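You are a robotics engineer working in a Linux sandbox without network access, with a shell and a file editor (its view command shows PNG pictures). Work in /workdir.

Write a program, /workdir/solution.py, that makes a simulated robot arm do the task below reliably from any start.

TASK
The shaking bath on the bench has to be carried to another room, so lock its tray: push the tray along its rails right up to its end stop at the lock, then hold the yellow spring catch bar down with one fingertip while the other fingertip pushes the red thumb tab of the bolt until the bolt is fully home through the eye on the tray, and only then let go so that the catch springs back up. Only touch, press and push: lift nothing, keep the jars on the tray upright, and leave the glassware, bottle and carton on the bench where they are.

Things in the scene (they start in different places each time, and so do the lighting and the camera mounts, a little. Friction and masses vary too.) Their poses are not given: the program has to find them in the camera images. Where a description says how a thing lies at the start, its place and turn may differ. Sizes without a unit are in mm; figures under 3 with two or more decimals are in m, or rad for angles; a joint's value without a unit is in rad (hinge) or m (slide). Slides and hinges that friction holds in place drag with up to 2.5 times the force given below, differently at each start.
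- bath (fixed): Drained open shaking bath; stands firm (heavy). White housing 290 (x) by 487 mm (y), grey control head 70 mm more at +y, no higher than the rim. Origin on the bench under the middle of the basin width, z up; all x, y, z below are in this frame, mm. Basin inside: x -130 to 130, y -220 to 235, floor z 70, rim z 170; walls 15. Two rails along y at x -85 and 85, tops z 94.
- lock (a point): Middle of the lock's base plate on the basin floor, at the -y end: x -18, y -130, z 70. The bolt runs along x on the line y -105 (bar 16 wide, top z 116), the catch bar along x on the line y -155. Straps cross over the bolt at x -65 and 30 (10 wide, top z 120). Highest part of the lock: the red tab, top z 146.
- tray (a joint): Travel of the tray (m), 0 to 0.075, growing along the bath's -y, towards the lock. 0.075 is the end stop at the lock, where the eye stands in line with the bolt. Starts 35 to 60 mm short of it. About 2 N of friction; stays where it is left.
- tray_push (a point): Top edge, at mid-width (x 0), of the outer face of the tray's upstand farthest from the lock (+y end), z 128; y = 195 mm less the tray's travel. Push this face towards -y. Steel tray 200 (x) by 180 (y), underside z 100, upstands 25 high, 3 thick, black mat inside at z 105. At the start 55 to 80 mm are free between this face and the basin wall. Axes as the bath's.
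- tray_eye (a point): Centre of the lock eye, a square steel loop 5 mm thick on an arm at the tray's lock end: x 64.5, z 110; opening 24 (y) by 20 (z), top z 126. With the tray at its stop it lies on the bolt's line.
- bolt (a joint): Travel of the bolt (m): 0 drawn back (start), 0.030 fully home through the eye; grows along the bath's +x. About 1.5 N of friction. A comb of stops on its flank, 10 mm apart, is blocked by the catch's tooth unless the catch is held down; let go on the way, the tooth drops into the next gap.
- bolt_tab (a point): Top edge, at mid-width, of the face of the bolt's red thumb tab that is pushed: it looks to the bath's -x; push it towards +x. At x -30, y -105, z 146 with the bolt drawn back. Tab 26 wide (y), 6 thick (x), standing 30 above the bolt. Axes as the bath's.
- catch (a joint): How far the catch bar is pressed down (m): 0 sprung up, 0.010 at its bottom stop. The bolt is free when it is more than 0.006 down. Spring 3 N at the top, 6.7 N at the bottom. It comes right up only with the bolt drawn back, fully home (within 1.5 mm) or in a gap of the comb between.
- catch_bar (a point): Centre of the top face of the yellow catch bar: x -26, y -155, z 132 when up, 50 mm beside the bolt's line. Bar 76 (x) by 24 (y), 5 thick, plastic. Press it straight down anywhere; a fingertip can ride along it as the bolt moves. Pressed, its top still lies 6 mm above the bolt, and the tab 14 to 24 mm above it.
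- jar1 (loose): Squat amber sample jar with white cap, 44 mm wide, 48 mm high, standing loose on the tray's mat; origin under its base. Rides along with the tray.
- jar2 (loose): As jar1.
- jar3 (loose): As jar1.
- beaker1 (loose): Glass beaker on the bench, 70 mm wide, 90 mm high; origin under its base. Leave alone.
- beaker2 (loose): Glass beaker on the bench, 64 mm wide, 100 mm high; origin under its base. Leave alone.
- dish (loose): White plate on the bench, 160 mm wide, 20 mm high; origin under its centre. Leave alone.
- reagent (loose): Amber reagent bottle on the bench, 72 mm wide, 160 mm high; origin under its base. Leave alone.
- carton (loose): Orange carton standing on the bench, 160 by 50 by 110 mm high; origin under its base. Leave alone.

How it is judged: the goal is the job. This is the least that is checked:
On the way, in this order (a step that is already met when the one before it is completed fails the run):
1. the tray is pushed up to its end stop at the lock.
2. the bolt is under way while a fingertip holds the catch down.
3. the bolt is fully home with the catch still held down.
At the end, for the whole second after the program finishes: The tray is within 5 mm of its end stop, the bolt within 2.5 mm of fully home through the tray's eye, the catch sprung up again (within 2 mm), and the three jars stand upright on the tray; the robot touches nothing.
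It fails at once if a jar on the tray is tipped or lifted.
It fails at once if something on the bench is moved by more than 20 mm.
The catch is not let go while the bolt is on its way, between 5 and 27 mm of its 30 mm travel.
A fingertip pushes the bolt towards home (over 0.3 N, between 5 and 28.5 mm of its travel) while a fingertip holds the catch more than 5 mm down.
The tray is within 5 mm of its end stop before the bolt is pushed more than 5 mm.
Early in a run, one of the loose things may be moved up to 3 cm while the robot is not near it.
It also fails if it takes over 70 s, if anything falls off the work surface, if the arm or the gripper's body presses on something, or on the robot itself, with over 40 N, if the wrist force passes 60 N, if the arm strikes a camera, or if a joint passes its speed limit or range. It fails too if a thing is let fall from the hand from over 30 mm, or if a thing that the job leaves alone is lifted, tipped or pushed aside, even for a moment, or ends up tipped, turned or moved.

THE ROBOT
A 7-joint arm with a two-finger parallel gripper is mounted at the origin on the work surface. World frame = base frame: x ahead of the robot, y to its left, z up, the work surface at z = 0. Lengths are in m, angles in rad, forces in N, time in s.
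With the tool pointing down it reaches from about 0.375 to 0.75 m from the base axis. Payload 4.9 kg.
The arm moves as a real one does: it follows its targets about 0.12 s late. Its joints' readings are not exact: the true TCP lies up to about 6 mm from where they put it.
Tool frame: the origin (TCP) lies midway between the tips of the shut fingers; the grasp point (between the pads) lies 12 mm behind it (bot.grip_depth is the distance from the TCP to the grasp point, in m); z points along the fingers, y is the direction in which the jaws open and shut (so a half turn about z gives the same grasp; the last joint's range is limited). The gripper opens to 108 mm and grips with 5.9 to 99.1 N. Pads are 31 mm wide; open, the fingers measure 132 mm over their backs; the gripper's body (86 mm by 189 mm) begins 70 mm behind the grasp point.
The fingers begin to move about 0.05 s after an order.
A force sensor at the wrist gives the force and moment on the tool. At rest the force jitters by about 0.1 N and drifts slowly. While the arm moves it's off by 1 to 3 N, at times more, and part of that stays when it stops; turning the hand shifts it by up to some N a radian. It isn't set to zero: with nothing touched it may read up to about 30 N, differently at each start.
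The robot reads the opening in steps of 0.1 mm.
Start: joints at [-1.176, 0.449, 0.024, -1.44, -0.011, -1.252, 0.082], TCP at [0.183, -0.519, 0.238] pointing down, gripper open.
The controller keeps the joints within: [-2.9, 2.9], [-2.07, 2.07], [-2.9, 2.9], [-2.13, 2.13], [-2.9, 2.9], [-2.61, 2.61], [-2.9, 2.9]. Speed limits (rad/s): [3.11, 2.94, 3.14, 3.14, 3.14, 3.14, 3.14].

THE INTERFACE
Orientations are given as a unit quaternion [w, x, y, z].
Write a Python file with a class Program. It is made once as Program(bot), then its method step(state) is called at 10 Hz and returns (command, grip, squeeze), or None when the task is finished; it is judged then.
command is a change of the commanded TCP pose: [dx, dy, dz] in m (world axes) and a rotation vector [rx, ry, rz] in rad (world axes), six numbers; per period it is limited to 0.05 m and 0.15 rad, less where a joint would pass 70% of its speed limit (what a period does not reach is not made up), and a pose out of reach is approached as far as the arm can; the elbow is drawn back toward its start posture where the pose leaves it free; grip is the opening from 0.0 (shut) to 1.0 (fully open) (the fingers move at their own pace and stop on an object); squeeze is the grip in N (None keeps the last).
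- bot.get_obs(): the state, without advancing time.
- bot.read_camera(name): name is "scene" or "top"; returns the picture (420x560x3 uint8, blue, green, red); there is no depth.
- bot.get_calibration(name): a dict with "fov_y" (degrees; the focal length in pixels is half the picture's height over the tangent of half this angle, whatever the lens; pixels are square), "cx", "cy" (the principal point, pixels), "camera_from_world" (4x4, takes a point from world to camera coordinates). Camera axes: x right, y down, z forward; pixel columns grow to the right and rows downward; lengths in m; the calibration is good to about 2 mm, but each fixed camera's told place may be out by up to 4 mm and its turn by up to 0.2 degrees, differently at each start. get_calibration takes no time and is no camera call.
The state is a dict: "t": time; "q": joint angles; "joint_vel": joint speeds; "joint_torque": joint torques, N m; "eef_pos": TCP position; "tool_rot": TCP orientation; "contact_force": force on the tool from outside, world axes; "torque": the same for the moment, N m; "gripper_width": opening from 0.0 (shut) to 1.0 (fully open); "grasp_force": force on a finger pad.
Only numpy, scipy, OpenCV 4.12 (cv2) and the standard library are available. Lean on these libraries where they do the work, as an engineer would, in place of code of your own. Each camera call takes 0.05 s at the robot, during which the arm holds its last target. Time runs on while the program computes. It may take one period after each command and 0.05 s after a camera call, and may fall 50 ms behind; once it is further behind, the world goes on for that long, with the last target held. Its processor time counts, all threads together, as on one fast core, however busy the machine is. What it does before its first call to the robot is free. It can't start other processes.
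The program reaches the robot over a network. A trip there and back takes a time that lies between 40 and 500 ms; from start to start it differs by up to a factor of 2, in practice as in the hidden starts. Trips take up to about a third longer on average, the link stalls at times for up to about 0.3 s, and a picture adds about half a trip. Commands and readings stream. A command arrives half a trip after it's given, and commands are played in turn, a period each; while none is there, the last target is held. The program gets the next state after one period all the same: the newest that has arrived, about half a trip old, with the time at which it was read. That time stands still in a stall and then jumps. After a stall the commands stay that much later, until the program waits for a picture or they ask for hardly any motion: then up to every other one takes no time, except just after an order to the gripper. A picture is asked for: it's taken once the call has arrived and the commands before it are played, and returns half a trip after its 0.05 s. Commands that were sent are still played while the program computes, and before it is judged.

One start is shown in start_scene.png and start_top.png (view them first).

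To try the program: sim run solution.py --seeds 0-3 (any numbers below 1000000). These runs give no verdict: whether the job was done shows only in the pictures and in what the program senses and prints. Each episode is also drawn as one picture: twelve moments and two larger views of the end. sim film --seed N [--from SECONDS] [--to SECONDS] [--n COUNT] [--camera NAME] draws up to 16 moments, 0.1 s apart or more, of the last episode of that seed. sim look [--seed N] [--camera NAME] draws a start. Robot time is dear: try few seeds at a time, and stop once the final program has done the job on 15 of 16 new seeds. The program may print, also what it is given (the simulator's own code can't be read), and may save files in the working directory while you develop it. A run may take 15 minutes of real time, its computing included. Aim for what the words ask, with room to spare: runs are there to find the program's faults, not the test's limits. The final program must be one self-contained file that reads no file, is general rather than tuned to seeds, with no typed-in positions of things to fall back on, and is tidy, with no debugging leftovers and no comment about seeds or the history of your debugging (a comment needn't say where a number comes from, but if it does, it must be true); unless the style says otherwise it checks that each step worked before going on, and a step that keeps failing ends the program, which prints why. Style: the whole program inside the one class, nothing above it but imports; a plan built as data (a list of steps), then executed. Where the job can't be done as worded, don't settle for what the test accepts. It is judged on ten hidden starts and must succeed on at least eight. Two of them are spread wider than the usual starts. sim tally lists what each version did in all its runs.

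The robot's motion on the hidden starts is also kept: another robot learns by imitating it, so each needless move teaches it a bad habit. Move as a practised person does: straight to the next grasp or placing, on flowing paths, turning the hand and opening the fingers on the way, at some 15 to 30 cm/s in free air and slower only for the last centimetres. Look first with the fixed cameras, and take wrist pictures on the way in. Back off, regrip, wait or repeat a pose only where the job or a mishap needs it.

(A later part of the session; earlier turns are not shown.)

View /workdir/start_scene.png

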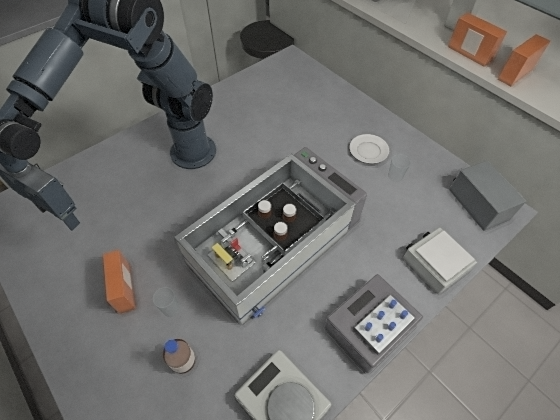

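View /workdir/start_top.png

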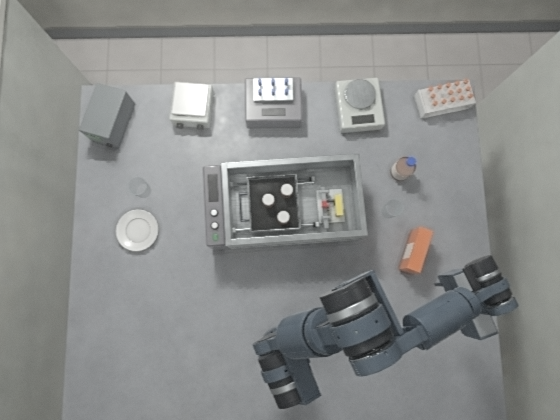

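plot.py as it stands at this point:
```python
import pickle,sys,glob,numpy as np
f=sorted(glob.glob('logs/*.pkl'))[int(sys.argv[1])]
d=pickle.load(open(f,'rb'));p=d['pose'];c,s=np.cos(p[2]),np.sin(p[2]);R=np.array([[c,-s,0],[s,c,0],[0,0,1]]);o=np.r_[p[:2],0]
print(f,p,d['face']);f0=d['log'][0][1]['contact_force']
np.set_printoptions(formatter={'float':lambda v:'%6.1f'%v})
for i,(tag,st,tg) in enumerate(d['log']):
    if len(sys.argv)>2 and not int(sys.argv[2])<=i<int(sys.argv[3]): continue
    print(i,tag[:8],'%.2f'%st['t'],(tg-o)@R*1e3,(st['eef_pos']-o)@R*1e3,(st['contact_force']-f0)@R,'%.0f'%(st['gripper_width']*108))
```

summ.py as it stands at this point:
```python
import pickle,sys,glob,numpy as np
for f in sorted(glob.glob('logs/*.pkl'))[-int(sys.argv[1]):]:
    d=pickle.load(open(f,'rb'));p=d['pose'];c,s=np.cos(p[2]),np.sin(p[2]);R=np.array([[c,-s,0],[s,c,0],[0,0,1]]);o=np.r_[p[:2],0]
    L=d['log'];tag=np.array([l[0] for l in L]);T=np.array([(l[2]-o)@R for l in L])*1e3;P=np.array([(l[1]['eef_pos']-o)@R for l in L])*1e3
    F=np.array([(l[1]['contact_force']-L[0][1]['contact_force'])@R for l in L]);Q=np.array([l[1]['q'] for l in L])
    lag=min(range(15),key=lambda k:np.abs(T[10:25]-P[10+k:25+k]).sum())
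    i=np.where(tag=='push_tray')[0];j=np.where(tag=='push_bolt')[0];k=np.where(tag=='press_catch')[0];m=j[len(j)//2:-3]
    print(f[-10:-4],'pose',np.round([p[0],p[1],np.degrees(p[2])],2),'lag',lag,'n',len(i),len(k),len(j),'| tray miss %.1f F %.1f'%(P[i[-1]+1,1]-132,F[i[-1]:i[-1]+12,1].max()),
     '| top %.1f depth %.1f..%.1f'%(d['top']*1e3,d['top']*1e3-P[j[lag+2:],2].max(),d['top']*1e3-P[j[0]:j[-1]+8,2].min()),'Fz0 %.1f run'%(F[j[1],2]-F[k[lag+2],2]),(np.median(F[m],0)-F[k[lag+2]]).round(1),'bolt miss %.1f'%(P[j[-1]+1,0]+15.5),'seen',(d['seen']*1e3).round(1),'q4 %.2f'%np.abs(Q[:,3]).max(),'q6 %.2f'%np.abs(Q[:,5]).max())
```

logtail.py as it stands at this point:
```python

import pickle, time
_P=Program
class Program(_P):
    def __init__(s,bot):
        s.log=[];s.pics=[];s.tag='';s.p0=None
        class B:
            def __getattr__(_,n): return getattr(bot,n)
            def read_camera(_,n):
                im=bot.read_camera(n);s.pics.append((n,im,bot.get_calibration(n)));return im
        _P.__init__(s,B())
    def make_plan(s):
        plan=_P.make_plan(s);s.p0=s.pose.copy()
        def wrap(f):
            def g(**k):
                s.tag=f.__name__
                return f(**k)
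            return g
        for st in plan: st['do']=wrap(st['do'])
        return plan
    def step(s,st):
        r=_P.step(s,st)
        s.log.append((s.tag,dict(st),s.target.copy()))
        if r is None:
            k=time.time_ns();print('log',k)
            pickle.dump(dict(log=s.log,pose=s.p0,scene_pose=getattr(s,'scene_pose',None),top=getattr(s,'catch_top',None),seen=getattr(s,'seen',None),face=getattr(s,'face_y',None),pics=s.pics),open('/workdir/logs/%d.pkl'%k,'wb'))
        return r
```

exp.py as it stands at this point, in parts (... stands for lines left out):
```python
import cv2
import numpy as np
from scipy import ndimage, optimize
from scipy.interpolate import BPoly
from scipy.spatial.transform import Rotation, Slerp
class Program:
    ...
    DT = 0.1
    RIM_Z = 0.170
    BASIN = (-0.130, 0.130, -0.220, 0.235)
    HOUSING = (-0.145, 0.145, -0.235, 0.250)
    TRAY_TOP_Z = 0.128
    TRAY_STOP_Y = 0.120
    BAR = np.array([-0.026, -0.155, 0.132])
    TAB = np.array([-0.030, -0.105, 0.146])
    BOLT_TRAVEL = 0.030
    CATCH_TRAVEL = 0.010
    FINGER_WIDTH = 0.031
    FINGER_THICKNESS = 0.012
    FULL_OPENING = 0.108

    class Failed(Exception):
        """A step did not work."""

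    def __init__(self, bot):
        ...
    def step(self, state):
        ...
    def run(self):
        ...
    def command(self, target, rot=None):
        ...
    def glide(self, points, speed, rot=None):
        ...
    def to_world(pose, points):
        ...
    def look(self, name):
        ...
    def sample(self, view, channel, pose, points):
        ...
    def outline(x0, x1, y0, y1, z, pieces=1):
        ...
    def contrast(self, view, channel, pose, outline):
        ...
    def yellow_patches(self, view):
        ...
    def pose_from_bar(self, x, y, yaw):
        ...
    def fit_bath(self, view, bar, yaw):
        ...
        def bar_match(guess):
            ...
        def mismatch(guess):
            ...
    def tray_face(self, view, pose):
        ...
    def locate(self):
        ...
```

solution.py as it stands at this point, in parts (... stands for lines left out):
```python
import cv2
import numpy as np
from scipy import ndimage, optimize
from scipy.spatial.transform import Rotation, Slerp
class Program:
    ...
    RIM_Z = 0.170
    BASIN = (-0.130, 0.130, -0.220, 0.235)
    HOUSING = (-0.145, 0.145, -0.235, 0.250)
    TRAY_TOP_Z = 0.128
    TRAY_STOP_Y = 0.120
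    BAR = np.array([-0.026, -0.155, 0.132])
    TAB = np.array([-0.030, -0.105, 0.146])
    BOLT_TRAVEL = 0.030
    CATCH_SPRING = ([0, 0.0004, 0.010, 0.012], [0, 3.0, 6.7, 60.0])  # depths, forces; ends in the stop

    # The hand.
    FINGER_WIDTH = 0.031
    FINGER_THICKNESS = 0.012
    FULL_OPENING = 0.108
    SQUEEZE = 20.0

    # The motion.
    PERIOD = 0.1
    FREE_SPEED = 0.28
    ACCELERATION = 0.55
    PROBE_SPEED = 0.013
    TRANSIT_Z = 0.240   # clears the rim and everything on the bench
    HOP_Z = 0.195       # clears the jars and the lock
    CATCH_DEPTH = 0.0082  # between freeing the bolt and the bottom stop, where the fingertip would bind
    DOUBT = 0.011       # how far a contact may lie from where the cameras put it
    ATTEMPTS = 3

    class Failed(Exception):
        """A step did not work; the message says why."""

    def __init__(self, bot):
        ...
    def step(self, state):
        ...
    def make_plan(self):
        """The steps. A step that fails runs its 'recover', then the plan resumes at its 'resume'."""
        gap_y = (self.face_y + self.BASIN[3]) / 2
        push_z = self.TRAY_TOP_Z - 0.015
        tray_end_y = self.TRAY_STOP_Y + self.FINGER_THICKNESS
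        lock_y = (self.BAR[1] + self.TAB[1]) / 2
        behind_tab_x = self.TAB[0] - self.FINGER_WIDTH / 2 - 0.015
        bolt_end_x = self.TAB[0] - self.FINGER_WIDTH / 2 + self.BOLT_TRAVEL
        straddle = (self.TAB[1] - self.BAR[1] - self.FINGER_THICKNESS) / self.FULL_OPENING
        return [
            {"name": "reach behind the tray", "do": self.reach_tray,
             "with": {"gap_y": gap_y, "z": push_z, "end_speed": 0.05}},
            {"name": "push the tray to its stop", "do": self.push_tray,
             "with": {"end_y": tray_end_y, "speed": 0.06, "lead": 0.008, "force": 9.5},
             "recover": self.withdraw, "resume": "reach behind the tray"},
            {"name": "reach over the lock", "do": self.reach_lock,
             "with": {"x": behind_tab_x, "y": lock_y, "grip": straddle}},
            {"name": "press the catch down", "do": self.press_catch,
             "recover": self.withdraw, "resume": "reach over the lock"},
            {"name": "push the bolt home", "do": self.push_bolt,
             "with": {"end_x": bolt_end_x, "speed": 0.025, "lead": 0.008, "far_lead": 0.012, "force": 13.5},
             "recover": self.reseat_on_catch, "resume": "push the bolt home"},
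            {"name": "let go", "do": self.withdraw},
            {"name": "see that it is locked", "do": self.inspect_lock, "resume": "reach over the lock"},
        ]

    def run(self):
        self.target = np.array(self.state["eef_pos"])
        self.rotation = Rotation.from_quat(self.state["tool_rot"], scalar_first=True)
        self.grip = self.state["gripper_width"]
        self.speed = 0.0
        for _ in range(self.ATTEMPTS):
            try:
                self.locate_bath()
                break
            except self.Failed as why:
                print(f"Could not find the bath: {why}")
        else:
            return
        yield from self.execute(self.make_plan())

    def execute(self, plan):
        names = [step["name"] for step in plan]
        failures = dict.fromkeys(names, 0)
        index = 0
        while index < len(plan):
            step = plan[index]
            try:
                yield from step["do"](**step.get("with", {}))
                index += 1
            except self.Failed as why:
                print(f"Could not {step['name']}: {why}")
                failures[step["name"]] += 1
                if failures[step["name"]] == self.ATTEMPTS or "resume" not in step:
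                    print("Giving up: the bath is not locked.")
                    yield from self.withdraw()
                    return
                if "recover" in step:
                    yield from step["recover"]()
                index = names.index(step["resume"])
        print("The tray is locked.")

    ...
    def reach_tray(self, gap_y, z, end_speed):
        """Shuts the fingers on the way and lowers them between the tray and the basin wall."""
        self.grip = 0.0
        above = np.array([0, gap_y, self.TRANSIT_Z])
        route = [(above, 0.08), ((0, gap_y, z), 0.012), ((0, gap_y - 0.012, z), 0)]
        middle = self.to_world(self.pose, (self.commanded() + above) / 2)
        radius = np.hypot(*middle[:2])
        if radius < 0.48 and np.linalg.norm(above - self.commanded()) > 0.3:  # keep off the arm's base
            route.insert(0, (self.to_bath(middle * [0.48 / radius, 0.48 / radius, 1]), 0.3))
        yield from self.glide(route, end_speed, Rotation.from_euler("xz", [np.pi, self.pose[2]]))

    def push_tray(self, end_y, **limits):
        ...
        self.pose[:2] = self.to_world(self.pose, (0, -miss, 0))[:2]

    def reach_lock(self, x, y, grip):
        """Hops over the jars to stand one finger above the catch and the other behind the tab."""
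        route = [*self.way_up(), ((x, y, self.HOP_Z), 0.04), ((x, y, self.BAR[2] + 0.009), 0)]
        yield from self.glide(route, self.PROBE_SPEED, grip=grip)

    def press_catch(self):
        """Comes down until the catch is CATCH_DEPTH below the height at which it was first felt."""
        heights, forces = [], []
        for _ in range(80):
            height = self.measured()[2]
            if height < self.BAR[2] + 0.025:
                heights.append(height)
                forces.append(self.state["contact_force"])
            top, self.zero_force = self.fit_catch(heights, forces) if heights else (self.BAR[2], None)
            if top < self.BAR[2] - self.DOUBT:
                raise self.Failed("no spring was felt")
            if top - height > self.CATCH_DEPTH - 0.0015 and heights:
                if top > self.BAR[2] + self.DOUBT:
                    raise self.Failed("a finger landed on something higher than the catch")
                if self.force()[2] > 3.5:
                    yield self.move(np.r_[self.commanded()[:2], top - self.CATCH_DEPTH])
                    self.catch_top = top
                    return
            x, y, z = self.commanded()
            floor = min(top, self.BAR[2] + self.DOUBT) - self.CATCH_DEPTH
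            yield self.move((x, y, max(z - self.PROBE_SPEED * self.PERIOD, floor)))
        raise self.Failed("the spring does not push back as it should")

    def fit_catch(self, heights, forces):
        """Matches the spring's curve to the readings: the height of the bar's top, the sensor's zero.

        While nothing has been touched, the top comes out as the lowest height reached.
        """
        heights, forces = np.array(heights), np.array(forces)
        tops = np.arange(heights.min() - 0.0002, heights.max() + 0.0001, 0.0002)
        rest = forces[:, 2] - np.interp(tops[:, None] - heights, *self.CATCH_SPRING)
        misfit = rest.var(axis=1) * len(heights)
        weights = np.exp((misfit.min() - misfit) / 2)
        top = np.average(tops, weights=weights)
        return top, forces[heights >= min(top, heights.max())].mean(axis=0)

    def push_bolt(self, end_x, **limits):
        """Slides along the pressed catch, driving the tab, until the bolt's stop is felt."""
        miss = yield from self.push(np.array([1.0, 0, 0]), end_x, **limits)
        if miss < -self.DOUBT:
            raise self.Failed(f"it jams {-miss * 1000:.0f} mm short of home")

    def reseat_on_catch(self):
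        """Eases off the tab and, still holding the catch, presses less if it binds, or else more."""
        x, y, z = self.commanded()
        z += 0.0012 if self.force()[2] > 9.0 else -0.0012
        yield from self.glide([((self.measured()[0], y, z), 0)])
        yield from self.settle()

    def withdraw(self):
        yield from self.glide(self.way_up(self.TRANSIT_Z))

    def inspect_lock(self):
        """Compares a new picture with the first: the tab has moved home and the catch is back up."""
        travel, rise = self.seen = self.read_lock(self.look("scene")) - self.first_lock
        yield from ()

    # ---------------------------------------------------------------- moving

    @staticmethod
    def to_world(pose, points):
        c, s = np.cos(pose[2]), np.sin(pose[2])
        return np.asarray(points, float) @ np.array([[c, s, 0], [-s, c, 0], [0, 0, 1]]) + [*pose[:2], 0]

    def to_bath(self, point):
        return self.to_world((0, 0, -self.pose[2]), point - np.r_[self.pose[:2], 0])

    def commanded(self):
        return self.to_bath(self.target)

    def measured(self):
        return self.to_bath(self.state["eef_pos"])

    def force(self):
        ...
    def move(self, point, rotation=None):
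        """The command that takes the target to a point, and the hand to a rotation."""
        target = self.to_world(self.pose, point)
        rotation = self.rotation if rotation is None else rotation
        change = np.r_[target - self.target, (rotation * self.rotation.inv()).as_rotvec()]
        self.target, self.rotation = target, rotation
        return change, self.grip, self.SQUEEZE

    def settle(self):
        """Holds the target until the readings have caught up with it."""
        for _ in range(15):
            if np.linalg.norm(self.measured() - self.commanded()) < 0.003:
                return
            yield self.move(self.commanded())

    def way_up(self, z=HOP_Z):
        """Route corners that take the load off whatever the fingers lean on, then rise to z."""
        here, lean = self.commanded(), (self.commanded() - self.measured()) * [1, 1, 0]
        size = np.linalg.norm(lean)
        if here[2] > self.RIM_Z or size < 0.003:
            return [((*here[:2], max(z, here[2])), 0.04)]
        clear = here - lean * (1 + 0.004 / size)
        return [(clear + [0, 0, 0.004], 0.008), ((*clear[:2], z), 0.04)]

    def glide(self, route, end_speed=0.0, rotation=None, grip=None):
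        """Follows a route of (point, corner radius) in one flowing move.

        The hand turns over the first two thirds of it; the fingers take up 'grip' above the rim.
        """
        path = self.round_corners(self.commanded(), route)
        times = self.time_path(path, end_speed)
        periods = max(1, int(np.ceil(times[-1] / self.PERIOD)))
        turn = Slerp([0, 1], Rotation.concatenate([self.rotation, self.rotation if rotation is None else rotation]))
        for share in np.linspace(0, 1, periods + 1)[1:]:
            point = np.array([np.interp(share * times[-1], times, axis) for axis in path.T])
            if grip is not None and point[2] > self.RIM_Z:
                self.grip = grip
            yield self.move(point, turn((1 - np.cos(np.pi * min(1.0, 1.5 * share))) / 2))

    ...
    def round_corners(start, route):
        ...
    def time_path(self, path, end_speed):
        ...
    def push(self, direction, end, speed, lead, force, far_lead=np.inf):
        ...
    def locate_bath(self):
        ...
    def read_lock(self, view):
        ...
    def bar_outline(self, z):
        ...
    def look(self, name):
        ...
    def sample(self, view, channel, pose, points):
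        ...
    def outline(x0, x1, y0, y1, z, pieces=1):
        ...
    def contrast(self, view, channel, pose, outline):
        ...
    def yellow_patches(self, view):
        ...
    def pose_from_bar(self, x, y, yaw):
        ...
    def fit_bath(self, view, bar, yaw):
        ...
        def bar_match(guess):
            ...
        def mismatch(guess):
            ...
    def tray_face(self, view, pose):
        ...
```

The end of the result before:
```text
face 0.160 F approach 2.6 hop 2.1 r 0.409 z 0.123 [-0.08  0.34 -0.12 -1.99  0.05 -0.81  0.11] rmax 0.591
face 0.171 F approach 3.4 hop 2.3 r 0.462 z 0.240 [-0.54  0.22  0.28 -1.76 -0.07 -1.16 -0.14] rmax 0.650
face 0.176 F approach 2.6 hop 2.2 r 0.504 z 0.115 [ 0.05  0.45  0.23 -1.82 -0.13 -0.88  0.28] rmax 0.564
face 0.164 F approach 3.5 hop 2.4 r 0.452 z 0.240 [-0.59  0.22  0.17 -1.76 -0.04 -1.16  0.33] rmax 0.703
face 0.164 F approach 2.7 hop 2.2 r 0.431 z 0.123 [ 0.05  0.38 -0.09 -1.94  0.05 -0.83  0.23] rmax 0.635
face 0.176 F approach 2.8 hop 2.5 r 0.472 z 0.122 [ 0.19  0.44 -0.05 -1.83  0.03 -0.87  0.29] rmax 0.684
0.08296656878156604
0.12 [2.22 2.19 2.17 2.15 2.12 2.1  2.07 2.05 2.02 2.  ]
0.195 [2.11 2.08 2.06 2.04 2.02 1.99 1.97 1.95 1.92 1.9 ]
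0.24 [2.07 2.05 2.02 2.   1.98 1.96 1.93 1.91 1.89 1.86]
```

```bash
cd /workdir; python3 - <<'E'
s=open('solution.py').read()
def rep(a,b):
    global s
    assert s.count(a)==1,a
    s=s.replace(a,b)
def between(a,b,new):
    global s
    i=s.index(a);j=s.index(b,i);s=s[:i]+new+s[j:]
rep("DOUBT = 0.011 ","DOUBT = 0.013 ")
rep("        self.speed = 0.0\n","")
rep('''yield from step["do"](**step.get("with", {}))''','''yield from step["do"](**step.get("with", {})) or ()''')
rep('''            {"name": "let go", "do": self.withdraw},
''','''            {"name": "let go", "do": self.let_go,
             "with": {"park": (bolt_end_x - 0.05, lock_y + 0.03, self.TRANSIT_Z)}},
''')
rep('''        yield from self.glide(route, end_speed, Rotation.from_euler("xz", [np.pi, self.pose[2]]))
''','''        rotation = Rotation.from_euler("xz", [np.pi, self.pose[2]])
        yield from self.glide(route, end_speed, rotation, watch=True)
''')
rep("self.PROBE_SPEED, grip=grip)","self.PROBE_SPEED, grip=grip, watch=True)")
between("    def press_catch(self):","    def fit_catch",'''    def press_catch(self):
        """Comes down until the catch is CATCH_DEPTH below the height at which it was first felt."""
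        heights, forces, top = [], [], self.BAR[2]
        for _ in range(60):
            height = self.measured()[2]
            if height < self.BAR[2] + 0.025:
                heights.append(height)
                forces.append(self.state["contact_force"])
                top, self.zero_force = self.fit_catch(np.array(heights), np.array(forces))
            pressed = top - height > self.CATCH_DEPTH - 0.0015 and self.force()[2] > 2.5
            if top < self.BAR[2] - self.DOUBT:
                raise self.Failed("no spring was felt")
            if pressed and top > self.BAR[2] + self.DOUBT:
                raise self.Failed("a finger landed on something higher than the catch")
            x, y, z = self.commanded()
            floor = min(top, self.BAR[2] + self.DOUBT) - self.CATCH_DEPTH
            yield self.move((x, y, max(z - self.PROBE_SPEED * self.PERIOD, floor)))
            if pressed:
                self.target[:2] = self.state["eef_pos"][:2]  # count the next push from where the hand is
                return
        raise self.Failed("the spring does not push back as it should")

''')
rep("        heights, forces = np.array(heights), np.array(forces)\n","")
between("    def reseat_on_catch(self):","    # ---------------------------------------------------------------- moving",'''    def reseat_on_catch(self):
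        """Eases off the tab while still holding the catch; presses less if it binds, or else more."""
        _, y, z = self.commanded()
        x = self.measured()[0]
        yield from self.glide([((x, y, z), 0)])
        for _ in range(10):  # until the readings show the unloaded hand
            yield self.move((x, y, z))
        bottomed_out = self.force()[2] > 9.0
        yield self.move((x, y, z + (0.0015 if bottomed_out else -0.0015)))

    def let_go(self, park):
        """Rises off the catch and draws back, out of the scene camera's view of the lock."""
        yield from self.glide([*self.way_up(), (park, 0)])

    def withdraw(self):
        yield from self.glide(self.way_up())

    def inspect_lock(self):
        """Compares a new picture with the first: the tab has moved home and the catch is back up."""
        travel, rise = self.read_lock(self.look("scene")) - self.first_lock
        if travel < self.BOLT_TRAVEL - 0.004:
            raise self.Failed(f"the tab has moved only {travel * 1000:.0f} mm")
        if rise < -0.004:
            raise self.Failed(f"the catch is still {-rise * 1000:.0f} mm down")

''')
between("    def settle(self):","    def way_up","")
between("    def way_up","        here, lean",'''    def way_up(self):
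        """Route corners that take the load off whatever the fingers lean on, then rise clear."""
''')
rep("max(z, here[2])","max(self.HOP_Z, here[2])")
rep("((*clear[:2], z), 0.04)","((*clear[:2], self.HOP_Z), 0.04)")
rep("rotation=None, grip=None):","rotation=None, grip=None, watch=False):")
rep('''above the rim.
''','''above the rim.
        With 'watch', it fails if the hand strays from the route.
''')
rep('''            point = np.array([np.interp(share''','''            if watch and np.linalg.norm(path - self.measured(), axis=1).min() > 0.02:
                raise self.Failed("the hand does not follow its route")
            point = np.array([np.interp(share''')
rep('''        self.grip = self.state["gripper_width"]
''','''        self.grip = self.state["gripper_width"]
        self.zero_force = self.state["contact_force"]
''')
rep('''    TRANSIT_Z = 0.240   # clears the rim and everything on the bench
    HOP_Z = 0.195       # clears the jars and the lock
''','''    TRANSIT_Z = 0.240     # clears the rim and the glassware, bottle and carton
    HOP_Z = 0.195         # clears the jars and the lock
''')
rep("DOUBT = 0.013       #","DOUBT = 0.013         #")
rep('''                    print("Giving up: the bath is not locked.")''','''                    print("Giving up: the tray is not known to be locked.")''')
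open('solution.py','w').write(s)
t=open('logtail.py').read()
t=t.replace("    def step(s,st):",'''    def fit_catch(s,*a):
        r=_P.fit_catch(s,*a);s.catch_top=r[0];return r
    def read_lock(s,v):
        r=_P.read_lock(s,v)
        if hasattr(s,'first_lock'): s.seen=r-s.first_lock
        return r
    def step(s,st):''')
open('logtail.py','w').write(t)
E
cat solution.py logtail.py > dev.py
(cat dev.py; echo "Program.CATCH_DEPTH=0.005") > fault1.py
(cat dev.py; cat <<'E'
_Q=Program
class Program(_Q):
    n=0
    def reach_lock(s,x,y,grip):
        s.n+=1
        return _Q.reach_lock(s,x,y-(0.026 if s.n==1 else 0),grip)
E
) > fault2.py
sim run fault1.py --seeds 6; python3 plot.py -1 95 175;  sim run fault2.py --seeds 7; python3 plot.py -1 85 135;python3 summ.py 2
```

```text
seed 6: ran (19.09 s, 0.07 s of it while the program computed)
  peaks (forces smoothed over 0.04 s; joint_speed as a share of its limit): {'wrist_N': 45.79, 'joint_speed': 0.18}
  printed:
    Could not push the bolt home: it jams 33 mm short of home
    Could not push the bolt home: it jams 33 mm short of home
    Could not push the bolt home: it jams 33 mm short of home
    Giving up: the tray is not known to be locked.
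    log 1799214657333681309
seed 6 drawn, picture: /workdir/pics/film_20_6.png
1 run
logs/1799214657333681309.pkl [ 0.62102457 -0.04026973 -0.08924749] 0.15400000000000003
95 press_ca 10.06 [ -60.5 -130.2  136.1] [ -60.3 -130.2  139.5] [  -0.7    0.1    0.3] 38
96 press_ca 10.17 [ -60.5 -130.2  134.8] [ -60.4 -130.2  138.5] [  -0.4    0.0    0.3] 38
97 press_ca 10.27 [ -60.5 -130.2  133.6] [ -60.9 -130.1  138.6] [  -0.5    0.1    0.2] 38
98 press_ca 10.36 [ -60.5 -130.2  133.5] [ -60.9 -130.2  138.7] [  -0.6    0.0    0.3] 38
99 press_ca 10.46 [ -60.5 -130.2  133.5] [ -60.2 -130.3  138.6] [  -0.4    0.1    0.4] 38
100 press_ca 10.57 [ -60.5 -130.2  132.3] [ -60.1 -130.3  137.3] [  -0.3   -0.3    0.3] 38
101 press_ca 10.67 [ -60.5 -130.2  131.0] [ -60.3 -130.3  135.6] [  -0.6   -0.4    0.1] 38
102 press_ca 10.76 [ -60.5 -130.2  129.7] [ -60.5 -130.2  134.4] [  -0.9   -0.5    0.0] 38
103 press_ca 10.86 [ -60.5 -130.2  128.8] [ -60.5 -130.3  133.8] [  -0.5   -0.2    0.4] 38
104 press_ca 10.97 [ -60.5 -130.2  127.9] [ -60.4 -130.3  132.9] [  -0.7   -0.4    0.3] 38
105 press_ca 11.07 [ -60.5 -130.2  126.6] [ -60.5 -130.3  131.6] [  -0.8   -0.1    0.3] 38
106 press_ca 11.17 [ -60.5 -130.2  125.3] [ -60.5 -130.3  130.3] [   0.1   -0.1    0.3] 38
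107 press_ca 11.25 [ -60.5 -130.2  124.4] [ -60.5 -130.3  129.4] [  -0.4   -0.2    0.1] 38
108 press_ca 11.36 [ -60.5 -130.2  124.2] [ -60.5 -130.3  128.6] [  -1.2    0.2    3.1] 38
109 press_ca 11.47 [ -60.5 -130.2  124.2] [ -60.5 -130.3  127.4] [  -1.6    0.4    4.0] 38
110 press_ca 11.56 [ -60.5 -130.2  124.2] [ -60.5 -130.3  126.1] [  -1.4    0.3    4.1] 38
111 press_ca 11.67 [ -60.5 -130.2  124.2] [ -60.5 -130.3  125.1] [  -1.0    0.1    4.3] 38
112 push_bol 11.77 [ -58.0 -130.3  124.2] [ -60.5 -130.3  124.7] [  -1.2    0.4    4.4] 38
113 push_bol 11.87 [ -55.5 -130.3  124.2] [ -60.5 -130.3  124.6] [  -1.5    0.3    4.3] 38
114 push_bol 11.96 [ -53.0 -130.3  124.2] [ -60.5 -130.3  124.7] [  -1.5    0.1    4.3] 38
115 push_bol 12.05 [ -51.2 -130.3  124.2] [ -60.5 -130.3  124.5] [  -1.9    0.0    4.5] 38
116 push_bol 12.16 [ -49.9 -130.3  124.2] [ -59.9 -130.4  124.2] [  -5.3    0.4    4.4] 38
117 push_bol 12.22 [ -48.4 -130.3  124.2] [ -58.1 -130.5  124.2] [  -5.2   -0.1    4.6] 38
118 push_bol 12.22 [ -47.5 -130.3  124.2] [ -58.1 -130.5  124.2] [  -5.2   -0.1    4.6] 38
119 push_bol 12.47 [ -45.0 -130.3  124.2] [ -51.9 -130.0  124.2] [  -4.6   -0.2    4.5] 38
120 push_bol 12.57 [ -42.7 -130.3  124.2] [ -51.3 -130.0  124.3] [  -5.0    0.1    4.5] 38
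121 push_bol 12.66 [ -40.9 -130.3  124.2] [ -50.2 -130.0  124.6] [  -5.0   -0.1    4.5] 38
122 push_bol 12.76 [ -39.6 -130.3  124.2] [ -49.6 -130.1  124.6] [  -8.0    0.3    7.1] 38
123 push_bol 12.86 [ -38.3 -130.3  124.2] [ -48.4 -130.1  124.6] [ -10.8    0.6    6.4] 38
124 push_bol 12.95 [ -40.6 -130.3  124.2] [ -48.3 -130.1  124.5] [ -16.2    1.1   12.2] 38
125 push_bol 13.07 [ -46.0 -130.3  124.2] [ -48.1 -130.2  124.5] [ -24.5    1.6   18.7] 38
126 push_bol 13.17 [ -48.3 -130.3  124.2] [ -48.0 -130.2  124.5] [ -30.1    2.8   22.8] 38
127 push_bol 13.26 [ -48.3 -130.3  124.2] [ -47.9 -130.2  124.6] [ -34.3    3.1   25.2] 38
128 push_bol 13.37 [ -48.3 -130.3  124.2] [ -47.8 -130.2  124.5] [ -36.4    3.5   28.9] 38
129 push_bol 13.46 [ -48.3 -130.3  124.2] [ -47.9 -130.2  124.5] [ -30.4    3.1   30.6] 38
130 push_bol 13.56 [ -48.3 -130.3  124.2] [ -48.2 -130.2  124.5] [ -16.3    2.9   15.9] 38
131 push_bol 13.67 [ -48.3 -130.3  124.2] [ -48.4 -130.1  124.6] [  -8.0    2.1    8.0] 38
132 push_bol 13.77 [ -48.3 -130.3  124.2] [ -48.4 -130.1  124.5] [  -7.4    2.1   10.1] 38
133 push_bol 13.87 [ -48.3 -130.3  124.2] [ -48.4 -130.2  124.5] [  -7.4    2.0   10.9] 38
134 push_bol 13.97 [ -48.3 -130.3  124.2] [ -48.4 -130.1  124.5] [  -7.5    2.0   11.1] 38
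135 push_bol 14.07 [ -48.3 -130.3  124.2] [ -48.4 -130.1  124.5] [  -7.5    2.1   11.1] 38
136 push_bol 14.16 [ -48.3 -130.3  124.2] [ -48.4 -130.1  124.5] [  -7.4    2.2   11.0] 38
137 push_bol 14.27 [ -48.3 -130.3  125.7] [ -48.4 -130.2  124.5] [  -7.5    2.1   10.9] 38
138 push_bol 14.37 [ -45.8 -130.3  125.7] [ -48.4 -130.2  124.5] [  -7.4    2.0   11.0] 38
139 push_bol 14.47 [ -43.3 -130.3  125.7] [ -48.4 -130.1  124.5] [  -7.4    2.1   10.8] 38
140 push_bol 14.57 [ -40.8 -130.3  125.7] [ -48.4 -130.1  124.5] [  -7.2    1.9    8.4] 38
141 push_bol 14.67 [ -39.0 -130.3  125.7] [ -48.4 -130.1  124.8] [  -5.9    1.4   -1.7] 38
142 push_bol 14.76 [ -38.0 -130.3  125.7] [ -48.4 -130.1  125.0] [ -10.9   -0.4   -2.1] 38
143 push_bol 14.86 [ -40.3 -130.3  125.7] [ -48.2 -130.2  124.9] [ -19.5    0.4    5.9] 38
144 push_bol 14.96 [ -45.9 -130.3  125.7] [ -48.0 -130.2  124.9] [ -27.5    1.4   12.1] 38
145 push_bol 15.07 [ -48.2 -130.3  125.7] [ -47.9 -130.2  124.9] [ -33.1    2.2   16.6] 38
146 push_bol 15.17 [ -48.2 -130.3  125.7] [ -47.9 -130.3  124.9] [ -34.6    2.7   18.7] 38
147 push_bol 15.26 [ -48.2 -130.3  125.7] [ -47.9 -130.3  124.8] [ -28.0    2.4   20.6] 38
148 push_bol 15.35 [ -48.2 -130.3  125.7] [ -48.2 -130.2  124.9] [ -14.9    1.8    6.7] 38
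149 push_bol 15.47 [ -48.2 -130.3  125.7] [ -48.4 -130.1  125.0] [  -5.4    1.0   -1.7] 38
150 push_bol 15.57 [ -48.2 -130.3  125.7] [ -48.5 -130.2  125.0] [  -4.9    1.1   -0.5] 38
151 push_bol 15.66 [ -48.2 -130.3  125.7] [ -48.5 -130.2  125.0] [  -4.7    1.3   -1.3] 38
152 push_bol 15.77 [ -48.2 -130.3  125.7] [ -48.4 -130.2  125.2] [  -4.5    1.0   -2.4] 38
153 push_bol 15.87 [ -48.2 -130.3  125.7] [ -48.4 -130.2  125.5] [  -4.5    1.0   -2.9] 38
154 push_bol 15.96 [ -48.2 -130.3  125.7] [ -48.4 -130.2  125.7] [  -4.7    1.1   -3.2] 38
155 push_bol 16.06 [ -48.2 -130.3  125.7] [ -48.4 -130.2  125.8] [  -4.8    1.1   -3.4] 38
156 push_bol 16.15 [ -48.2 -130.3  124.2] [ -48.4 -130.2  125.8] [  -5.1    1.3   -3.6] 38
157 push_bol 16.26 [ -45.7 -130.3  124.2] [ -48.4 -130.2  125.9] [  -4.9    1.3   -3.8] 38
158 push_bol 16.37 [ -43.2 -130.3  124.2] [ -48.4 -130.2  125.9] [  -5.2    1.3   -4.1] 38
159 push_bol 16.46 [ -40.7 -130.3  124.2] [ -48.4 -130.2  125.9] [  -5.8    1.6   -2.3] 38
160 push_bol 16.57 [ -39.0 -130.3  124.2] [ -48.4 -130.2  125.8] [  -8.8    2.1    3.4] 38
161 push_bol 16.66 [ -41.4 -130.3  124.9] [ -48.3 -130.3  125.7] [ -14.6    3.4    6.5] 38
162 push_bol 16.77 [ -47.8 -130.3  127.1] [ -48.1 -130.3  125.7] [ -24.0    2.3   14.1] 38
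163 push_bol 16.86 [ -51.8 -130.2  132.1] [ -48.0 -130.3  125.7] [ -31.3    3.0   20.2] 38
164 push_bol 16.96 [ -52.3 -130.2  141.5] [ -47.9 -130.3  125.7] [ -34.5    3.3   23.7] 38
165 push_bol 17.05 [ -52.3 -130.2  156.0] [ -47.9 -130.3  125.8] [ -26.9    2.2   16.4] 38
166 push_bol 17.05 [ -52.3 -130.2  172.8] [ -47.9 -130.3  125.8] [ -26.9    2.2   16.4] 38
167 push_bol 17.27 [ -52.3 -130.2  185.1] [ -48.8 -130.4  132.8] [   0.1    0.2    0.2] 38
168 push_bol 17.37 [ -52.3 -130.2  192.5] [ -51.0 -130.4  140.9] [  -1.5    0.3   -0.5] 38
169 push_bol 17.45 [ -52.3 -130.2  195.0] [ -51.8 -130.4  149.6] [  -0.9   -0.0   -1.7] 38
170 push_bol 17.57 [ -52.3 -130.2  195.0] [ -51.6 -130.2  166.8] [   1.1   -0.1   -0.9] 38
seed 7: ran (14.2 s, 0.07 s of it while the program computed)
  peaks (forces smoothed over 0.04 s; joint_speed as a share of its limit): {'wrist_N': 19.63, 'joint_speed': 0.19}
  printed:
    Could not press the catch down: no spring was felt
    Could not reach over the lock: the hand does not follow its route
    Giving up: the tray is not known to be locked.
    log 1799214674803446645
seed 7 drawn, picture: /workdir/pics/film_21_7.png
1 run
logs/1799214674803446645.pkl [ 0.56688451  0.06648828 -0.19159334] 0.17300000000000004
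85 reach_lo 9.00 [ -58.8 -149.2  187.2] [ -44.9  -82.3  195.8] [   0.5    1.0   -0.6] 38
86 reach_lo 9.10 [ -60.1 -155.5  179.0] [ -50.1 -107.1  195.8] [   0.4   -0.4   -1.6] 38
87 reach_lo 9.20 [ -60.5 -157.6  167.4] [ -54.3 -127.7  194.9] [   0.5   -0.6   -0.8] 38
88 reach_lo 9.30 [ -60.5 -157.6  153.8] [ -57.4 -142.9  191.5] [  -0.4   -0.7    0.2] 38
89 reach_lo 9.40 [ -60.5 -157.6  144.8] [ -59.1 -152.1  185.4] [  -0.6   -0.4    0.5] 38
90 reach_lo 9.49 [ -60.5 -157.6  141.0] [ -59.8 -155.9  176.6] [  -0.7   -0.7    0.9] 38
91 press_ca 9.60 [ -60.5 -157.6  139.7] [ -60.3 -157.2  162.8] [  -0.9    1.2    0.4] 38
92 press_ca 9.70 [ -60.5 -157.6  138.4] [ -60.9 -157.4  150.9] [  -0.4    0.3   -0.7] 38
93 press_ca 9.80 [ -60.5 -157.6  137.1] [ -61.1 -157.7  143.7] [  -0.4    0.0   -0.8] 38
94 press_ca 9.90 [ -60.5 -157.6  135.8] [ -60.7 -157.7  141.0] [   0.1   -0.1   -0.1] 38
95 press_ca 10.00 [ -60.5 -157.6  134.5] [ -60.3 -157.7  140.0] [  -0.1    0.4    0.2] 38
96 press_ca 10.10 [ -60.5 -157.6  133.2] [ -60.2 -157.6  138.8] [  -0.3    0.2    0.2] 38
97 press_ca 10.20 [ -60.5 -157.6  131.9] [ -60.3 -157.6  137.3] [  -0.4   -0.1   -0.3] 38
98 press_ca 10.29 [ -60.5 -157.6  130.6] [ -60.4 -157.6  136.0] [  -0.4    0.5    0.1] 38
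99 press_ca 10.39 [ -60.5 -157.6  129.3] [ -60.4 -157.6  134.6] [  -0.5   -0.3    0.3] 38
100 press_ca 10.49 [ -60.5 -157.6  128.0] [ -60.5 -157.6  133.2] [  -0.2    0.1    0.1] 38
101 press_ca 10.60 [ -60.5 -157.6  126.7] [ -60.5 -157.7  131.8] [  -0.2   -0.0    0.1] 38
102 press_ca 10.70 [ -60.5 -157.6  125.4] [ -60.5 -157.6  130.5] [  -0.6    0.2    0.2] 38
103 press_ca 10.80 [ -60.5 -157.6  124.1] [ -60.5 -157.7  129.2] [  -0.6   -0.1    0.1] 38
104 press_ca 10.90 [ -60.5 -157.6  122.8] [ -60.5 -157.7  127.9] [  -0.2    0.2    0.2] 38
105 press_ca 11.00 [ -60.5 -157.6  121.5] [ -60.5 -157.7  126.6] [   0.2    0.7   -0.0] 38
106 press_ca 11.10 [ -60.5 -157.6  120.2] [ -60.5 -157.6  125.3] [  -0.2    0.3   -0.2] 38
107 press_ca 11.20 [ -60.5 -157.6  118.9] [ -60.5 -157.7  124.0] [  -0.5    0.0    0.4] 38
108 press_ca 11.30 [ -60.5 -157.6  117.6] [ -60.5 -157.6  122.7] [  -0.3   -0.1    0.1] 38
109 press_ca 11.37 [ -60.5 -157.6  116.3] [ -60.5 -157.6  121.8] [  -0.1    0.1   -0.1] 38
110 press_ca 11.37 [ -60.5 -157.6  115.0] [ -60.5 -157.6  121.8] [  -0.1    0.1   -0.1] 38
111 press_ca 11.37 [ -60.5 -157.6  113.7] [ -60.5 -157.6  121.8] [  -0.1    0.1   -0.1] 38
112 press_ca 11.69 [ -60.5 -157.6  116.3] [ -60.6 -157.7  118.0] [  -0.2   -0.1    0.1] 38
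113 press_ca 11.80 [ -60.5 -157.6  123.9] [ -60.4 -157.6  117.8] [  -0.0   -0.3    0.2] 38
114 press_ca 11.90 [ -60.5 -157.6  136.6] [ -60.4 -157.6  116.9] [  -0.5    0.5    0.2] 38
115 press_ca 11.93 [ -60.5 -157.6  154.4] [ -60.4 -157.7  116.6] [   0.2   -0.0    0.2] 38
116 press_ca 12.10 [ -60.5 -157.6  172.1] [ -60.6 -157.7  114.6] [   0.1   -0.1   -0.1] 38
117 press_ca 12.20 [ -60.5 -157.6  184.8] [ -61.6 -157.7  115.8] [  -0.1    0.0   -0.9] 38
118 press_ca 12.29 [ -60.5 -157.6  192.4] [ -61.6 -157.6  122.0] [  -0.1    0.1   -1.4] 38
119 press_ca 12.39 [ -60.5 -157.6  195.0] [ -61.1 -157.4  134.3] [  -0.6    0.5   -0.8] 38
120 reach_lo 12.50 [ -60.5 -157.6  195.0] [ -60.6 -157.3  152.3] [  -1.3   -0.2   -0.3] 38
121 reach_lo 12.60 [ -60.5 -157.6  195.0] [ -60.1 -157.4  169.7] [   0.5   -0.6   -1.0] 38
Traceback (most recent call last):
  File "/workdir/summ.py", line 9, in <module>
    '| top %.1f depth %.1f..%.1f'%(d['top']*1e3,d['top']*1e3-P[j[lag+2:],2].max(),d['top']*1e3-P[j[0]:j[-1]+8,2].min()),'Fz0 %.1f run'%(F[j[1],2]-F[k[lag+2],2]),(np.median(F[m],0)-F[k[lag+2]]).round(1),'bolt miss %.1f'%(P[j[-1]+1,0]+15.5),'seen',(d['seen']*1e3).round(1),'q4 %.2f'%np.abs(Q[:,3]).max(),'q6 %.2f'%np.abs(Q[:,5]).max())
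                                                                                                                                                                                                                            ~^^^^^^^^^^^
IndexError: index 171 is out of bounds for axis 0 with size 171
```

```bash
cd /workdir; python3 - <<'E'
s=open('solution.py').read()
def rep(a,b):
    global s
    assert s.count(a)==1,a
    s=s.replace(a,b)
def between(a,b,new):
    global s
    i=s.index(a);j=s.index(b,i);s=s[:i]+new+s[j:]
between("    def reseat_on_catch(self):","    def let_go",'''    def reseat_on_catch(self):
        """Still holding the catch, backs off the tab and takes the depth anew from the bottom stop."""
        _, y, z = self.commanded()
        x = self.measured()[0] - 0.004
        yield from self.glide([((x, y, z), 0)])
        yield from self.wait_until(lambda: self.force()[0] > 0)
        for _ in range(40):
            if self.force()[2] > 10.0:
                z = self.measured()[2] + self.CATCH_TRAVEL - self.CATCH_DEPTH
                break
            z -= 0.0002
            yield self.move((x, y, z))
        yield self.move((x, y, z))
        yield from self.wait_until(lambda: self.force()[2] < 8.0)

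''')
rep('''        yield from self.glide(self.way_up())
''','''        """Rises clear after a mishap."""
        yield from self.glide(self.way_up())
        yield from self.wait_until(lambda: np.linalg.norm(self.measured() - self.commanded()) < 0.005)
''')
rep('''    def way_up(self):''','''    def wait_until(self, condition):
        """Holds the target until the late readings meet a condition, for 1.5 s at most."""
        for _ in range(15):
            if condition():
                return
            yield self.move(self.commanded())

    def way_up(self):''')
rep('''"do": self.inspect_lock, "resume": "reach over the lock"},''','''"do": self.inspect_lock,
             "recover": self.withdraw, "resume": "reach over the lock"},''')
rep('''    CATCH_SPRING = ([0, 0.0004, 0.010, 0.012]''','''    CATCH_TRAVEL = 0.010
    CATCH_SPRING = ([0, 0.0004, 0.010, 0.012]''')
rep('"far_lead": 0.012','"far_lead": 0.011')
open('solution.py','w').write(s)
E
cat solution.py logtail.py > dev.py
(cat dev.py; cat <<'E'
_Q=Program
class Program(_Q):
    n=0
    def reach_lock(s,x,y,grip):
        s.n+=1
        return _Q.reach_lock(s,x,y-(0.026 if s.n==1 else 0),grip)
    def press_catch(s):
        s.CATCH_DEPTH=0.005
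        yield from _Q.press_catch(s)
        s.CATCH_DEPTH=_Q.CATCH_DEPTH
E
) > fault2.py
sim run fault2.py --seeds 7; python3 plot.py -1 165 270;python3 summ.py 1
```

```text
seed 7: ran (30.08 s, 0.07 s of it while the program computed)
  peaks (forces smoothed over 0.04 s; joint_speed as a share of its limit): {'wrist_N': 44.45, 'joint_speed': 0.19}
  printed:
    Could not press the catch down: no spring was felt
    Could not push the bolt home: it jams 28 mm short of home
    The tray is locked.
    log 1799214735184316486
seed 7 drawn, picture: /workdir/pics/film_22_7.png
1 run
logs/1799214735184316486.pkl [ 0.56688451  0.06648828 -0.19159334] 0.17300000000000004
165 push_bol 17.00 [ -38.8 -131.7  125.1] [ -46.8 -131.6  125.5] [  -4.5   -0.4    4.0] 38
166 push_bol 17.10 [ -36.9 -131.7  125.1] [ -45.0 -131.6  125.4] [  -6.2    0.4    6.0] 38
167 push_bol 17.20 [ -35.3 -131.7  125.1] [ -44.0 -131.7  125.3] [ -10.2    1.0    9.9] 38
168 push_bol 17.30 [ -36.9 -131.7  125.1] [ -43.9 -131.7  125.3] [ -16.8    0.9   15.0] 38
169 push_bol 17.40 [ -41.6 -131.7  125.1] [ -43.7 -131.7  125.3] [ -24.0    0.9   20.7] 38
170 push_bol 17.50 [ -46.3 -131.7  125.1] [ -43.6 -131.7  125.3] [ -30.1    1.4   26.0] 38
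171 push_bol 17.60 [ -47.9 -131.7  125.1] [ -43.5 -131.8  125.3] [ -32.9    1.8   31.1] 38
172 push_bol 17.70 [ -47.9 -131.7  125.1] [ -43.5 -131.8  125.3] [ -27.6    0.7   31.4] 38
173 push_bol 17.80 [ -47.9 -131.7  125.1] [ -43.9 -131.7  125.3] [ -13.5    0.7   16.4] 38
174 push_bol 17.90 [ -47.9 -131.7  124.9] [ -44.2 -131.6  125.4] [   0.1   -0.3    2.7] 38
175 push_bol 18.00 [ -47.9 -131.7  124.7] [ -44.5 -131.6  125.8] [   3.8    0.1    4.0] 38
176 push_bol 18.10 [ -47.9 -131.7  124.5] [ -45.4 -131.6  125.7] [   4.2    0.4    4.2] 38
177 push_bol 18.20 [ -47.9 -131.7  124.3] [ -46.0 -131.6  125.6] [   4.5    0.1    4.4] 38
178 push_bol 18.30 [ -47.9 -131.7  124.1] [ -46.6 -131.7  125.4] [   4.4   -0.0    4.5] 38
179 push_bol 18.40 [ -47.9 -131.7  123.9] [ -47.0 -131.7  125.2] [   4.5    0.0    4.8] 38
180 push_bol 18.50 [ -47.9 -131.7  123.7] [ -47.3 -131.7  125.0] [   4.7   -0.1    4.6] 38
181 push_bol 18.60 [ -47.9 -131.7  123.5] [ -47.5 -131.7  125.0] [   4.7   -0.1    4.5] 38
182 push_bol 18.70 [ -47.9 -131.7  123.3] [ -47.8 -131.6  124.8] [   4.5   -0.0    4.6] 38
183 push_bol 18.80 [ -47.9 -131.7  123.1] [ -47.9 -131.7  124.8] [   4.8    0.1    4.7] 38
184 push_bol 18.90 [ -47.9 -131.7  122.9] [ -47.9 -131.7  124.6] [   4.4   -0.1    4.7] 38
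185 push_bol 19.00 [ -47.9 -131.7  122.7] [ -47.9 -131.7  124.3] [   4.5   -0.2    4.5] 38
186 push_bol 19.10 [ -47.9 -131.7  122.5] [ -47.9 -131.7  123.9] [   5.0   -0.3    4.6] 38
187 push_bol 19.20 [ -47.9 -131.7  122.3] [ -47.9 -131.7  123.6] [   4.7   -0.1    4.3] 38
188 push_bol 19.30 [ -47.9 -131.7  122.1] [ -47.9 -131.7  123.3] [   4.6   -0.1    4.6] 38
189 push_bol 19.40 [ -47.9 -131.7  121.9] [ -47.9 -131.7  123.1] [   4.5   -0.2    4.6] 38
190 push_bol 19.50 [ -47.9 -131.7  121.7] [ -47.9 -131.6  122.9] [   4.3   -0.1    4.5] 38
191 push_bol 19.59 [ -47.9 -131.7  121.5] [ -47.9 -131.7  122.7] [   4.3    0.0    4.8] 38
192 push_bol 19.70 [ -47.9 -131.7  121.3] [ -47.9 -131.7  122.5] [   4.2    0.1    4.9] 38
193 push_bol 19.80 [ -47.9 -131.7  121.1] [ -47.9 -131.7  122.3] [   4.1   -0.0    4.8] 38
194 push_bol 19.89 [ -47.9 -131.7  120.9] [ -47.9 -131.6  122.1] [   4.3    0.3    5.1] 38
195 push_bol 20.00 [ -47.9 -131.7  120.7] [ -47.9 -131.7  121.9] [   4.0    0.1    5.2] 38
196 push_bol 20.10 [ -47.9 -131.7  120.5] [ -47.9 -131.6  121.7] [   3.9    0.2    5.3] 38
197 push_bol 20.20 [ -47.9 -131.7  120.3] [ -47.9 -131.7  121.5] [   4.0    0.3    5.4] 38
198 push_bol 20.30 [ -47.9 -131.7  120.1] [ -47.9 -131.7  121.3] [   4.1    0.2    5.6] 38
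199 push_bol 20.40 [ -47.9 -131.7  119.9] [ -47.9 -131.7  121.2] [   4.1    0.2    5.4] 38
200 push_bol 20.50 [ -47.9 -131.7  119.7] [ -47.9 -131.7  121.0] [   4.0    0.1    5.6] 38
201 push_bol 20.60 [ -47.9 -131.7  119.5] [ -48.0 -131.7  120.7] [   4.1    0.1    5.9] 38
202 push_bol 20.70 [ -47.9 -131.7  119.3] [ -47.9 -131.7  120.6] [   3.9    0.0    5.9] 38
203 push_bol 20.80 [ -47.9 -131.7  119.1] [ -47.9 -131.7  120.4] [   4.2    0.2    6.1] 38
204 push_bol 20.90 [ -47.9 -131.7  118.9] [ -47.9 -131.7  120.2] [   3.9    0.3    6.0] 38
205 push_bol 21.00 [ -47.9 -131.7  118.7] [ -47.9 -131.6  120.0] [   3.9    0.4    6.1] 38
206 push_bol 21.10 [ -47.9 -131.7  118.5] [ -47.9 -131.7  119.8] [   3.8    0.0    6.2] 38
207 push_bol 21.20 [ -47.9 -131.7  118.3] [ -47.9 -131.7  119.6] [   3.9   -0.0    6.3] 38
208 push_bol 21.30 [ -47.9 -131.7  118.1] [ -47.9 -131.7  119.4] [   3.6    0.1    8.1] 38
209 push_bol 21.40 [ -47.9 -131.7  117.9] [ -47.9 -131.7  119.4] [   3.1    0.2    9.7] 38
210 push_bol 21.50 [ -47.9 -131.7  121.1] [ -47.9 -131.7  119.3] [   2.6    0.3   11.7] 38
211 push_bol 21.60 [ -47.9 -131.7  121.1] [ -47.9 -131.7  119.3] [   2.2    0.4   13.4] 38
212 push_bol 21.70 [ -47.9 -131.7  121.1] [ -47.9 -131.7  119.2] [   1.9    0.5   15.3] 38
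213 push_bol 21.80 [ -47.9 -131.7  121.1] [ -47.9 -131.8  119.2] [   2.9    0.9   15.3] 38
214 push_bol 21.90 [ -45.4 -131.7  121.1] [ -48.0 -131.6  119.9] [   5.4    0.2    6.2] 38
215 push_bol 22.00 [ -42.9 -131.7  121.1] [ -48.0 -131.6  120.4] [   5.5    0.2    6.0] 38
216 push_bol 22.10 [ -40.5 -131.7  121.1] [ -48.0 -131.6  120.4] [   5.8    0.2    5.8] 38
217 push_bol 22.19 [ -39.1 -131.7  121.1] [ -47.9 -131.7  120.6] [   4.0   -0.5    5.5] 38
218 push_bol 22.30 [ -38.1 -131.7  121.1] [ -47.7 -131.7  121.0] [  -2.1    1.3    5.8] 38
219 push_bol 22.40 [ -37.4 -131.7  121.1] [ -47.3 -131.8  120.5] [  -6.1    0.5    5.8] 38
220 push_bol 22.49 [ -36.3 -131.7  121.1] [ -45.7 -131.8  120.2] [  -6.1   -0.2    5.7] 38
221 push_bol 22.60 [ -35.1 -131.7  121.1] [ -44.2 -131.8  120.1] [  -8.8    0.1    8.2] 38
222 push_bol 22.69 [ -34.1 -131.7  121.1] [ -43.5 -131.8  120.1] [  -8.0    0.2    6.9] 38
223 push_bol 22.80 [ -33.1 -131.7  121.1] [ -42.6 -131.8  120.1] [  -8.2    0.1    6.7] 38
224 push_bol 22.89 [ -32.1 -131.7  121.1] [ -41.7 -131.8  120.1] [  -8.5    0.4    6.5] 38
225 push_bol 23.00 [ -31.1 -131.7  121.1] [ -40.5 -131.8  120.1] [  -8.7   -0.3    6.6] 38
226 push_bol 23.09 [ -30.0 -131.7  121.1] [ -39.4 -131.8  120.1] [  -8.6    0.1    6.9] 38
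227 push_bol 23.20 [ -29.0 -131.7  121.1] [ -38.4 -131.8  120.1] [  -8.3    0.3    6.6] 38
228 push_bol 23.30 [ -28.0 -131.7  121.1] [ -37.4 -131.8  120.1] [  -8.5   -0.2    6.1] 38
229 push_bol 23.40 [ -26.9 -131.7  121.1] [ -36.4 -131.8  120.1] [  -8.7   -0.1    6.1] 38
230 push_bol 23.50 [ -26.0 -131.7  121.1] [ -35.4 -131.8  120.1] [  -8.6   -0.1    5.9] 38
231 push_bol 23.60 [ -25.4 -131.7  121.1] [ -34.3 -131.8  120.1] [  -8.4    0.0    6.4] 38
232 push_bol 23.70 [ -25.0 -131.7  121.1] [ -33.3 -131.8  120.1] [  -8.4   -0.0    6.2] 38
233 push_bol 23.80 [ -24.7 -131.7  121.1] [ -32.2 -131.8  120.1] [  -8.3    0.1    6.1] 38
234 push_bol 23.90 [ -24.1 -131.7  121.1] [ -31.3 -131.8  120.1] [  -8.3    0.1    6.1] 38
235 push_bol 24.00 [ -23.5 -131.7  121.1] [ -30.6 -131.7  120.0] [  -8.4    0.2    6.3] 38
236 push_bol 24.10 [ -23.0 -131.7  121.1] [ -30.2 -131.8  120.0] [  -8.5   -0.2    6.2] 38
237 push_bol 24.20 [ -22.6 -131.7  121.1] [ -29.9 -131.8  120.1] [  -8.3   -0.1    6.2] 38
238 push_bol 24.30 [ -22.1 -131.7  121.1] [ -29.4 -131.8  120.0] [  -8.4    0.0    6.4] 38
239 push_bol 24.40 [ -21.6 -131.7  121.1] [ -28.8 -131.8  120.0] [  -8.5    0.0    6.1] 38
240 push_bol 24.50 [ -21.0 -131.7  121.1] [ -28.2 -131.7  120.1] [  -8.5   -0.1    6.2] 38
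241 push_bol 24.60 [ -20.5 -131.7  121.1] [ -27.8 -131.7  120.1] [  -8.5   -0.2    6.2] 38
242 push_bol 24.70 [ -20.1 -131.7  121.1] [ -27.4 -131.7  120.0] [  -8.6   -0.2    6.3] 38
243 push_bol 24.80 [ -19.6 -131.7  121.1] [ -26.8 -131.7  120.0] [  -8.5   -0.1    6.3] 38
244 push_bol 24.90 [ -19.1 -131.7  121.1] [ -26.3 -131.8  120.0] [  -8.3   -0.2    6.2] 38
245 push_bol 25.00 [ -18.5 -131.7  121.1] [ -25.8 -131.7  120.0] [  -8.2    0.0    6.3] 38
246 push_bol 25.10 [ -18.0 -131.7  121.1] [ -25.3 -131.7  120.0] [  -8.4   -0.2    6.3] 38
247 push_bol 25.19 [ -17.6 -131.7  121.1] [ -24.8 -131.7  120.1] [  -8.5    0.0    6.2] 38
248 push_bol 25.30 [ -17.1 -131.7  121.1] [ -24.3 -131.7  120.0] [  -8.4   -0.1    6.3] 38
249 push_bol 25.40 [ -16.5 -131.7  121.1] [ -23.8 -131.7  120.0] [  -8.2   -0.0    6.5] 38
250 push_bol 25.50 [ -16.0 -131.7  121.1] [ -23.3 -131.7  120.0] [  -8.3    0.0    6.5] 38
251 push_bol 25.60 [ -15.5 -131.7  121.1] [ -22.8 -131.8  120.0] [  -8.4   -0.1    6.5] 38
252 push_bol 25.70 [ -15.0 -131.7  121.1] [ -22.3 -131.7  120.0] [  -8.3   -0.0    6.5] 38
253 push_bol 25.80 [ -14.5 -131.7  121.1] [ -21.8 -131.7  120.0] [  -8.6    0.2    6.4] 38
254 push_bol 25.90 [ -14.0 -131.7  121.1] [ -21.2 -131.7  120.0] [  -8.5    0.1    6.0] 38
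255 push_bol 26.00 [ -13.5 -131.7  121.1] [ -20.8 -131.7  120.0] [  -8.4    0.0    5.9] 38
256 push_bol 26.10 [ -13.0 -131.7  121.1] [ -20.2 -131.7  120.0] [  -8.3   -0.2    6.2] 38
257 push_bol 26.20 [ -12.5 -131.7  121.1] [ -19.7 -131.7  120.0] [  -8.6    0.1    6.0] 38
258 push_bol 26.30 [ -12.0 -131.7  121.1] [ -19.2 -131.7  120.0] [  -8.8   -0.0    5.9] 38
259 push_bol 26.40 [ -11.5 -131.7  121.1] [ -18.7 -131.7  120.0] [  -8.6    0.2    6.1] 38
260 push_bol 26.49 [ -11.0 -131.7  121.1] [ -18.3 -131.7  120.0] [  -8.5    0.0    6.0] 38
261 push_bol 26.60 [ -10.5 -131.7  121.1] [ -17.7 -131.7  120.0] [  -8.4    0.1    6.2] 38
262 push_bol 26.70 [ -10.0 -131.7  121.1] [ -17.2 -131.7  120.0] [  -8.3   -0.0    6.0] 38
263 push_bol 26.80 [  -9.5 -131.7  121.1] [ -16.7 -131.7  120.0] [  -8.4    0.2    5.8] 38
264 push_bol 26.89 [  -9.0 -131.7  121.1] [ -16.3 -131.7  120.0] [  -8.2    0.1    6.1] 38
265 push_bol 27.00 [  -8.6 -131.7  121.1] [ -16.1 -131.7  120.0] [ -10.2    0.1    7.6] 38
266 push_bol 27.10 [  -8.4 -131.7  121.1] [ -16.0 -131.7  120.0] [ -12.1    0.1    9.1] 38
267 let_go 27.20 [ -10.9 -131.7  122.0] [ -16.0 -131.7  120.0] [ -13.9    0.3   10.6] 38
268 let_go 27.30 [ -16.9 -131.7  124.7] [ -16.0 -131.7  120.0] [ -15.4    0.4   11.9] 38
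269 let_go 27.39 [ -19.9 -131.7  131.0] [ -16.0 -131.7  120.0] [ -16.7    0.5   12.9] 38
316486 pose [  0.57   0.07 -10.98] lag 4 n 22 55 112 | tray miss -1.6 F 18.3 | top 130.1 depth 4.3..10.9 Fz0 4.3 run [-8.   0.1  6.4] bolt miss -0.5 seen [29.  1.] q4 1.80 q6 1.36
```

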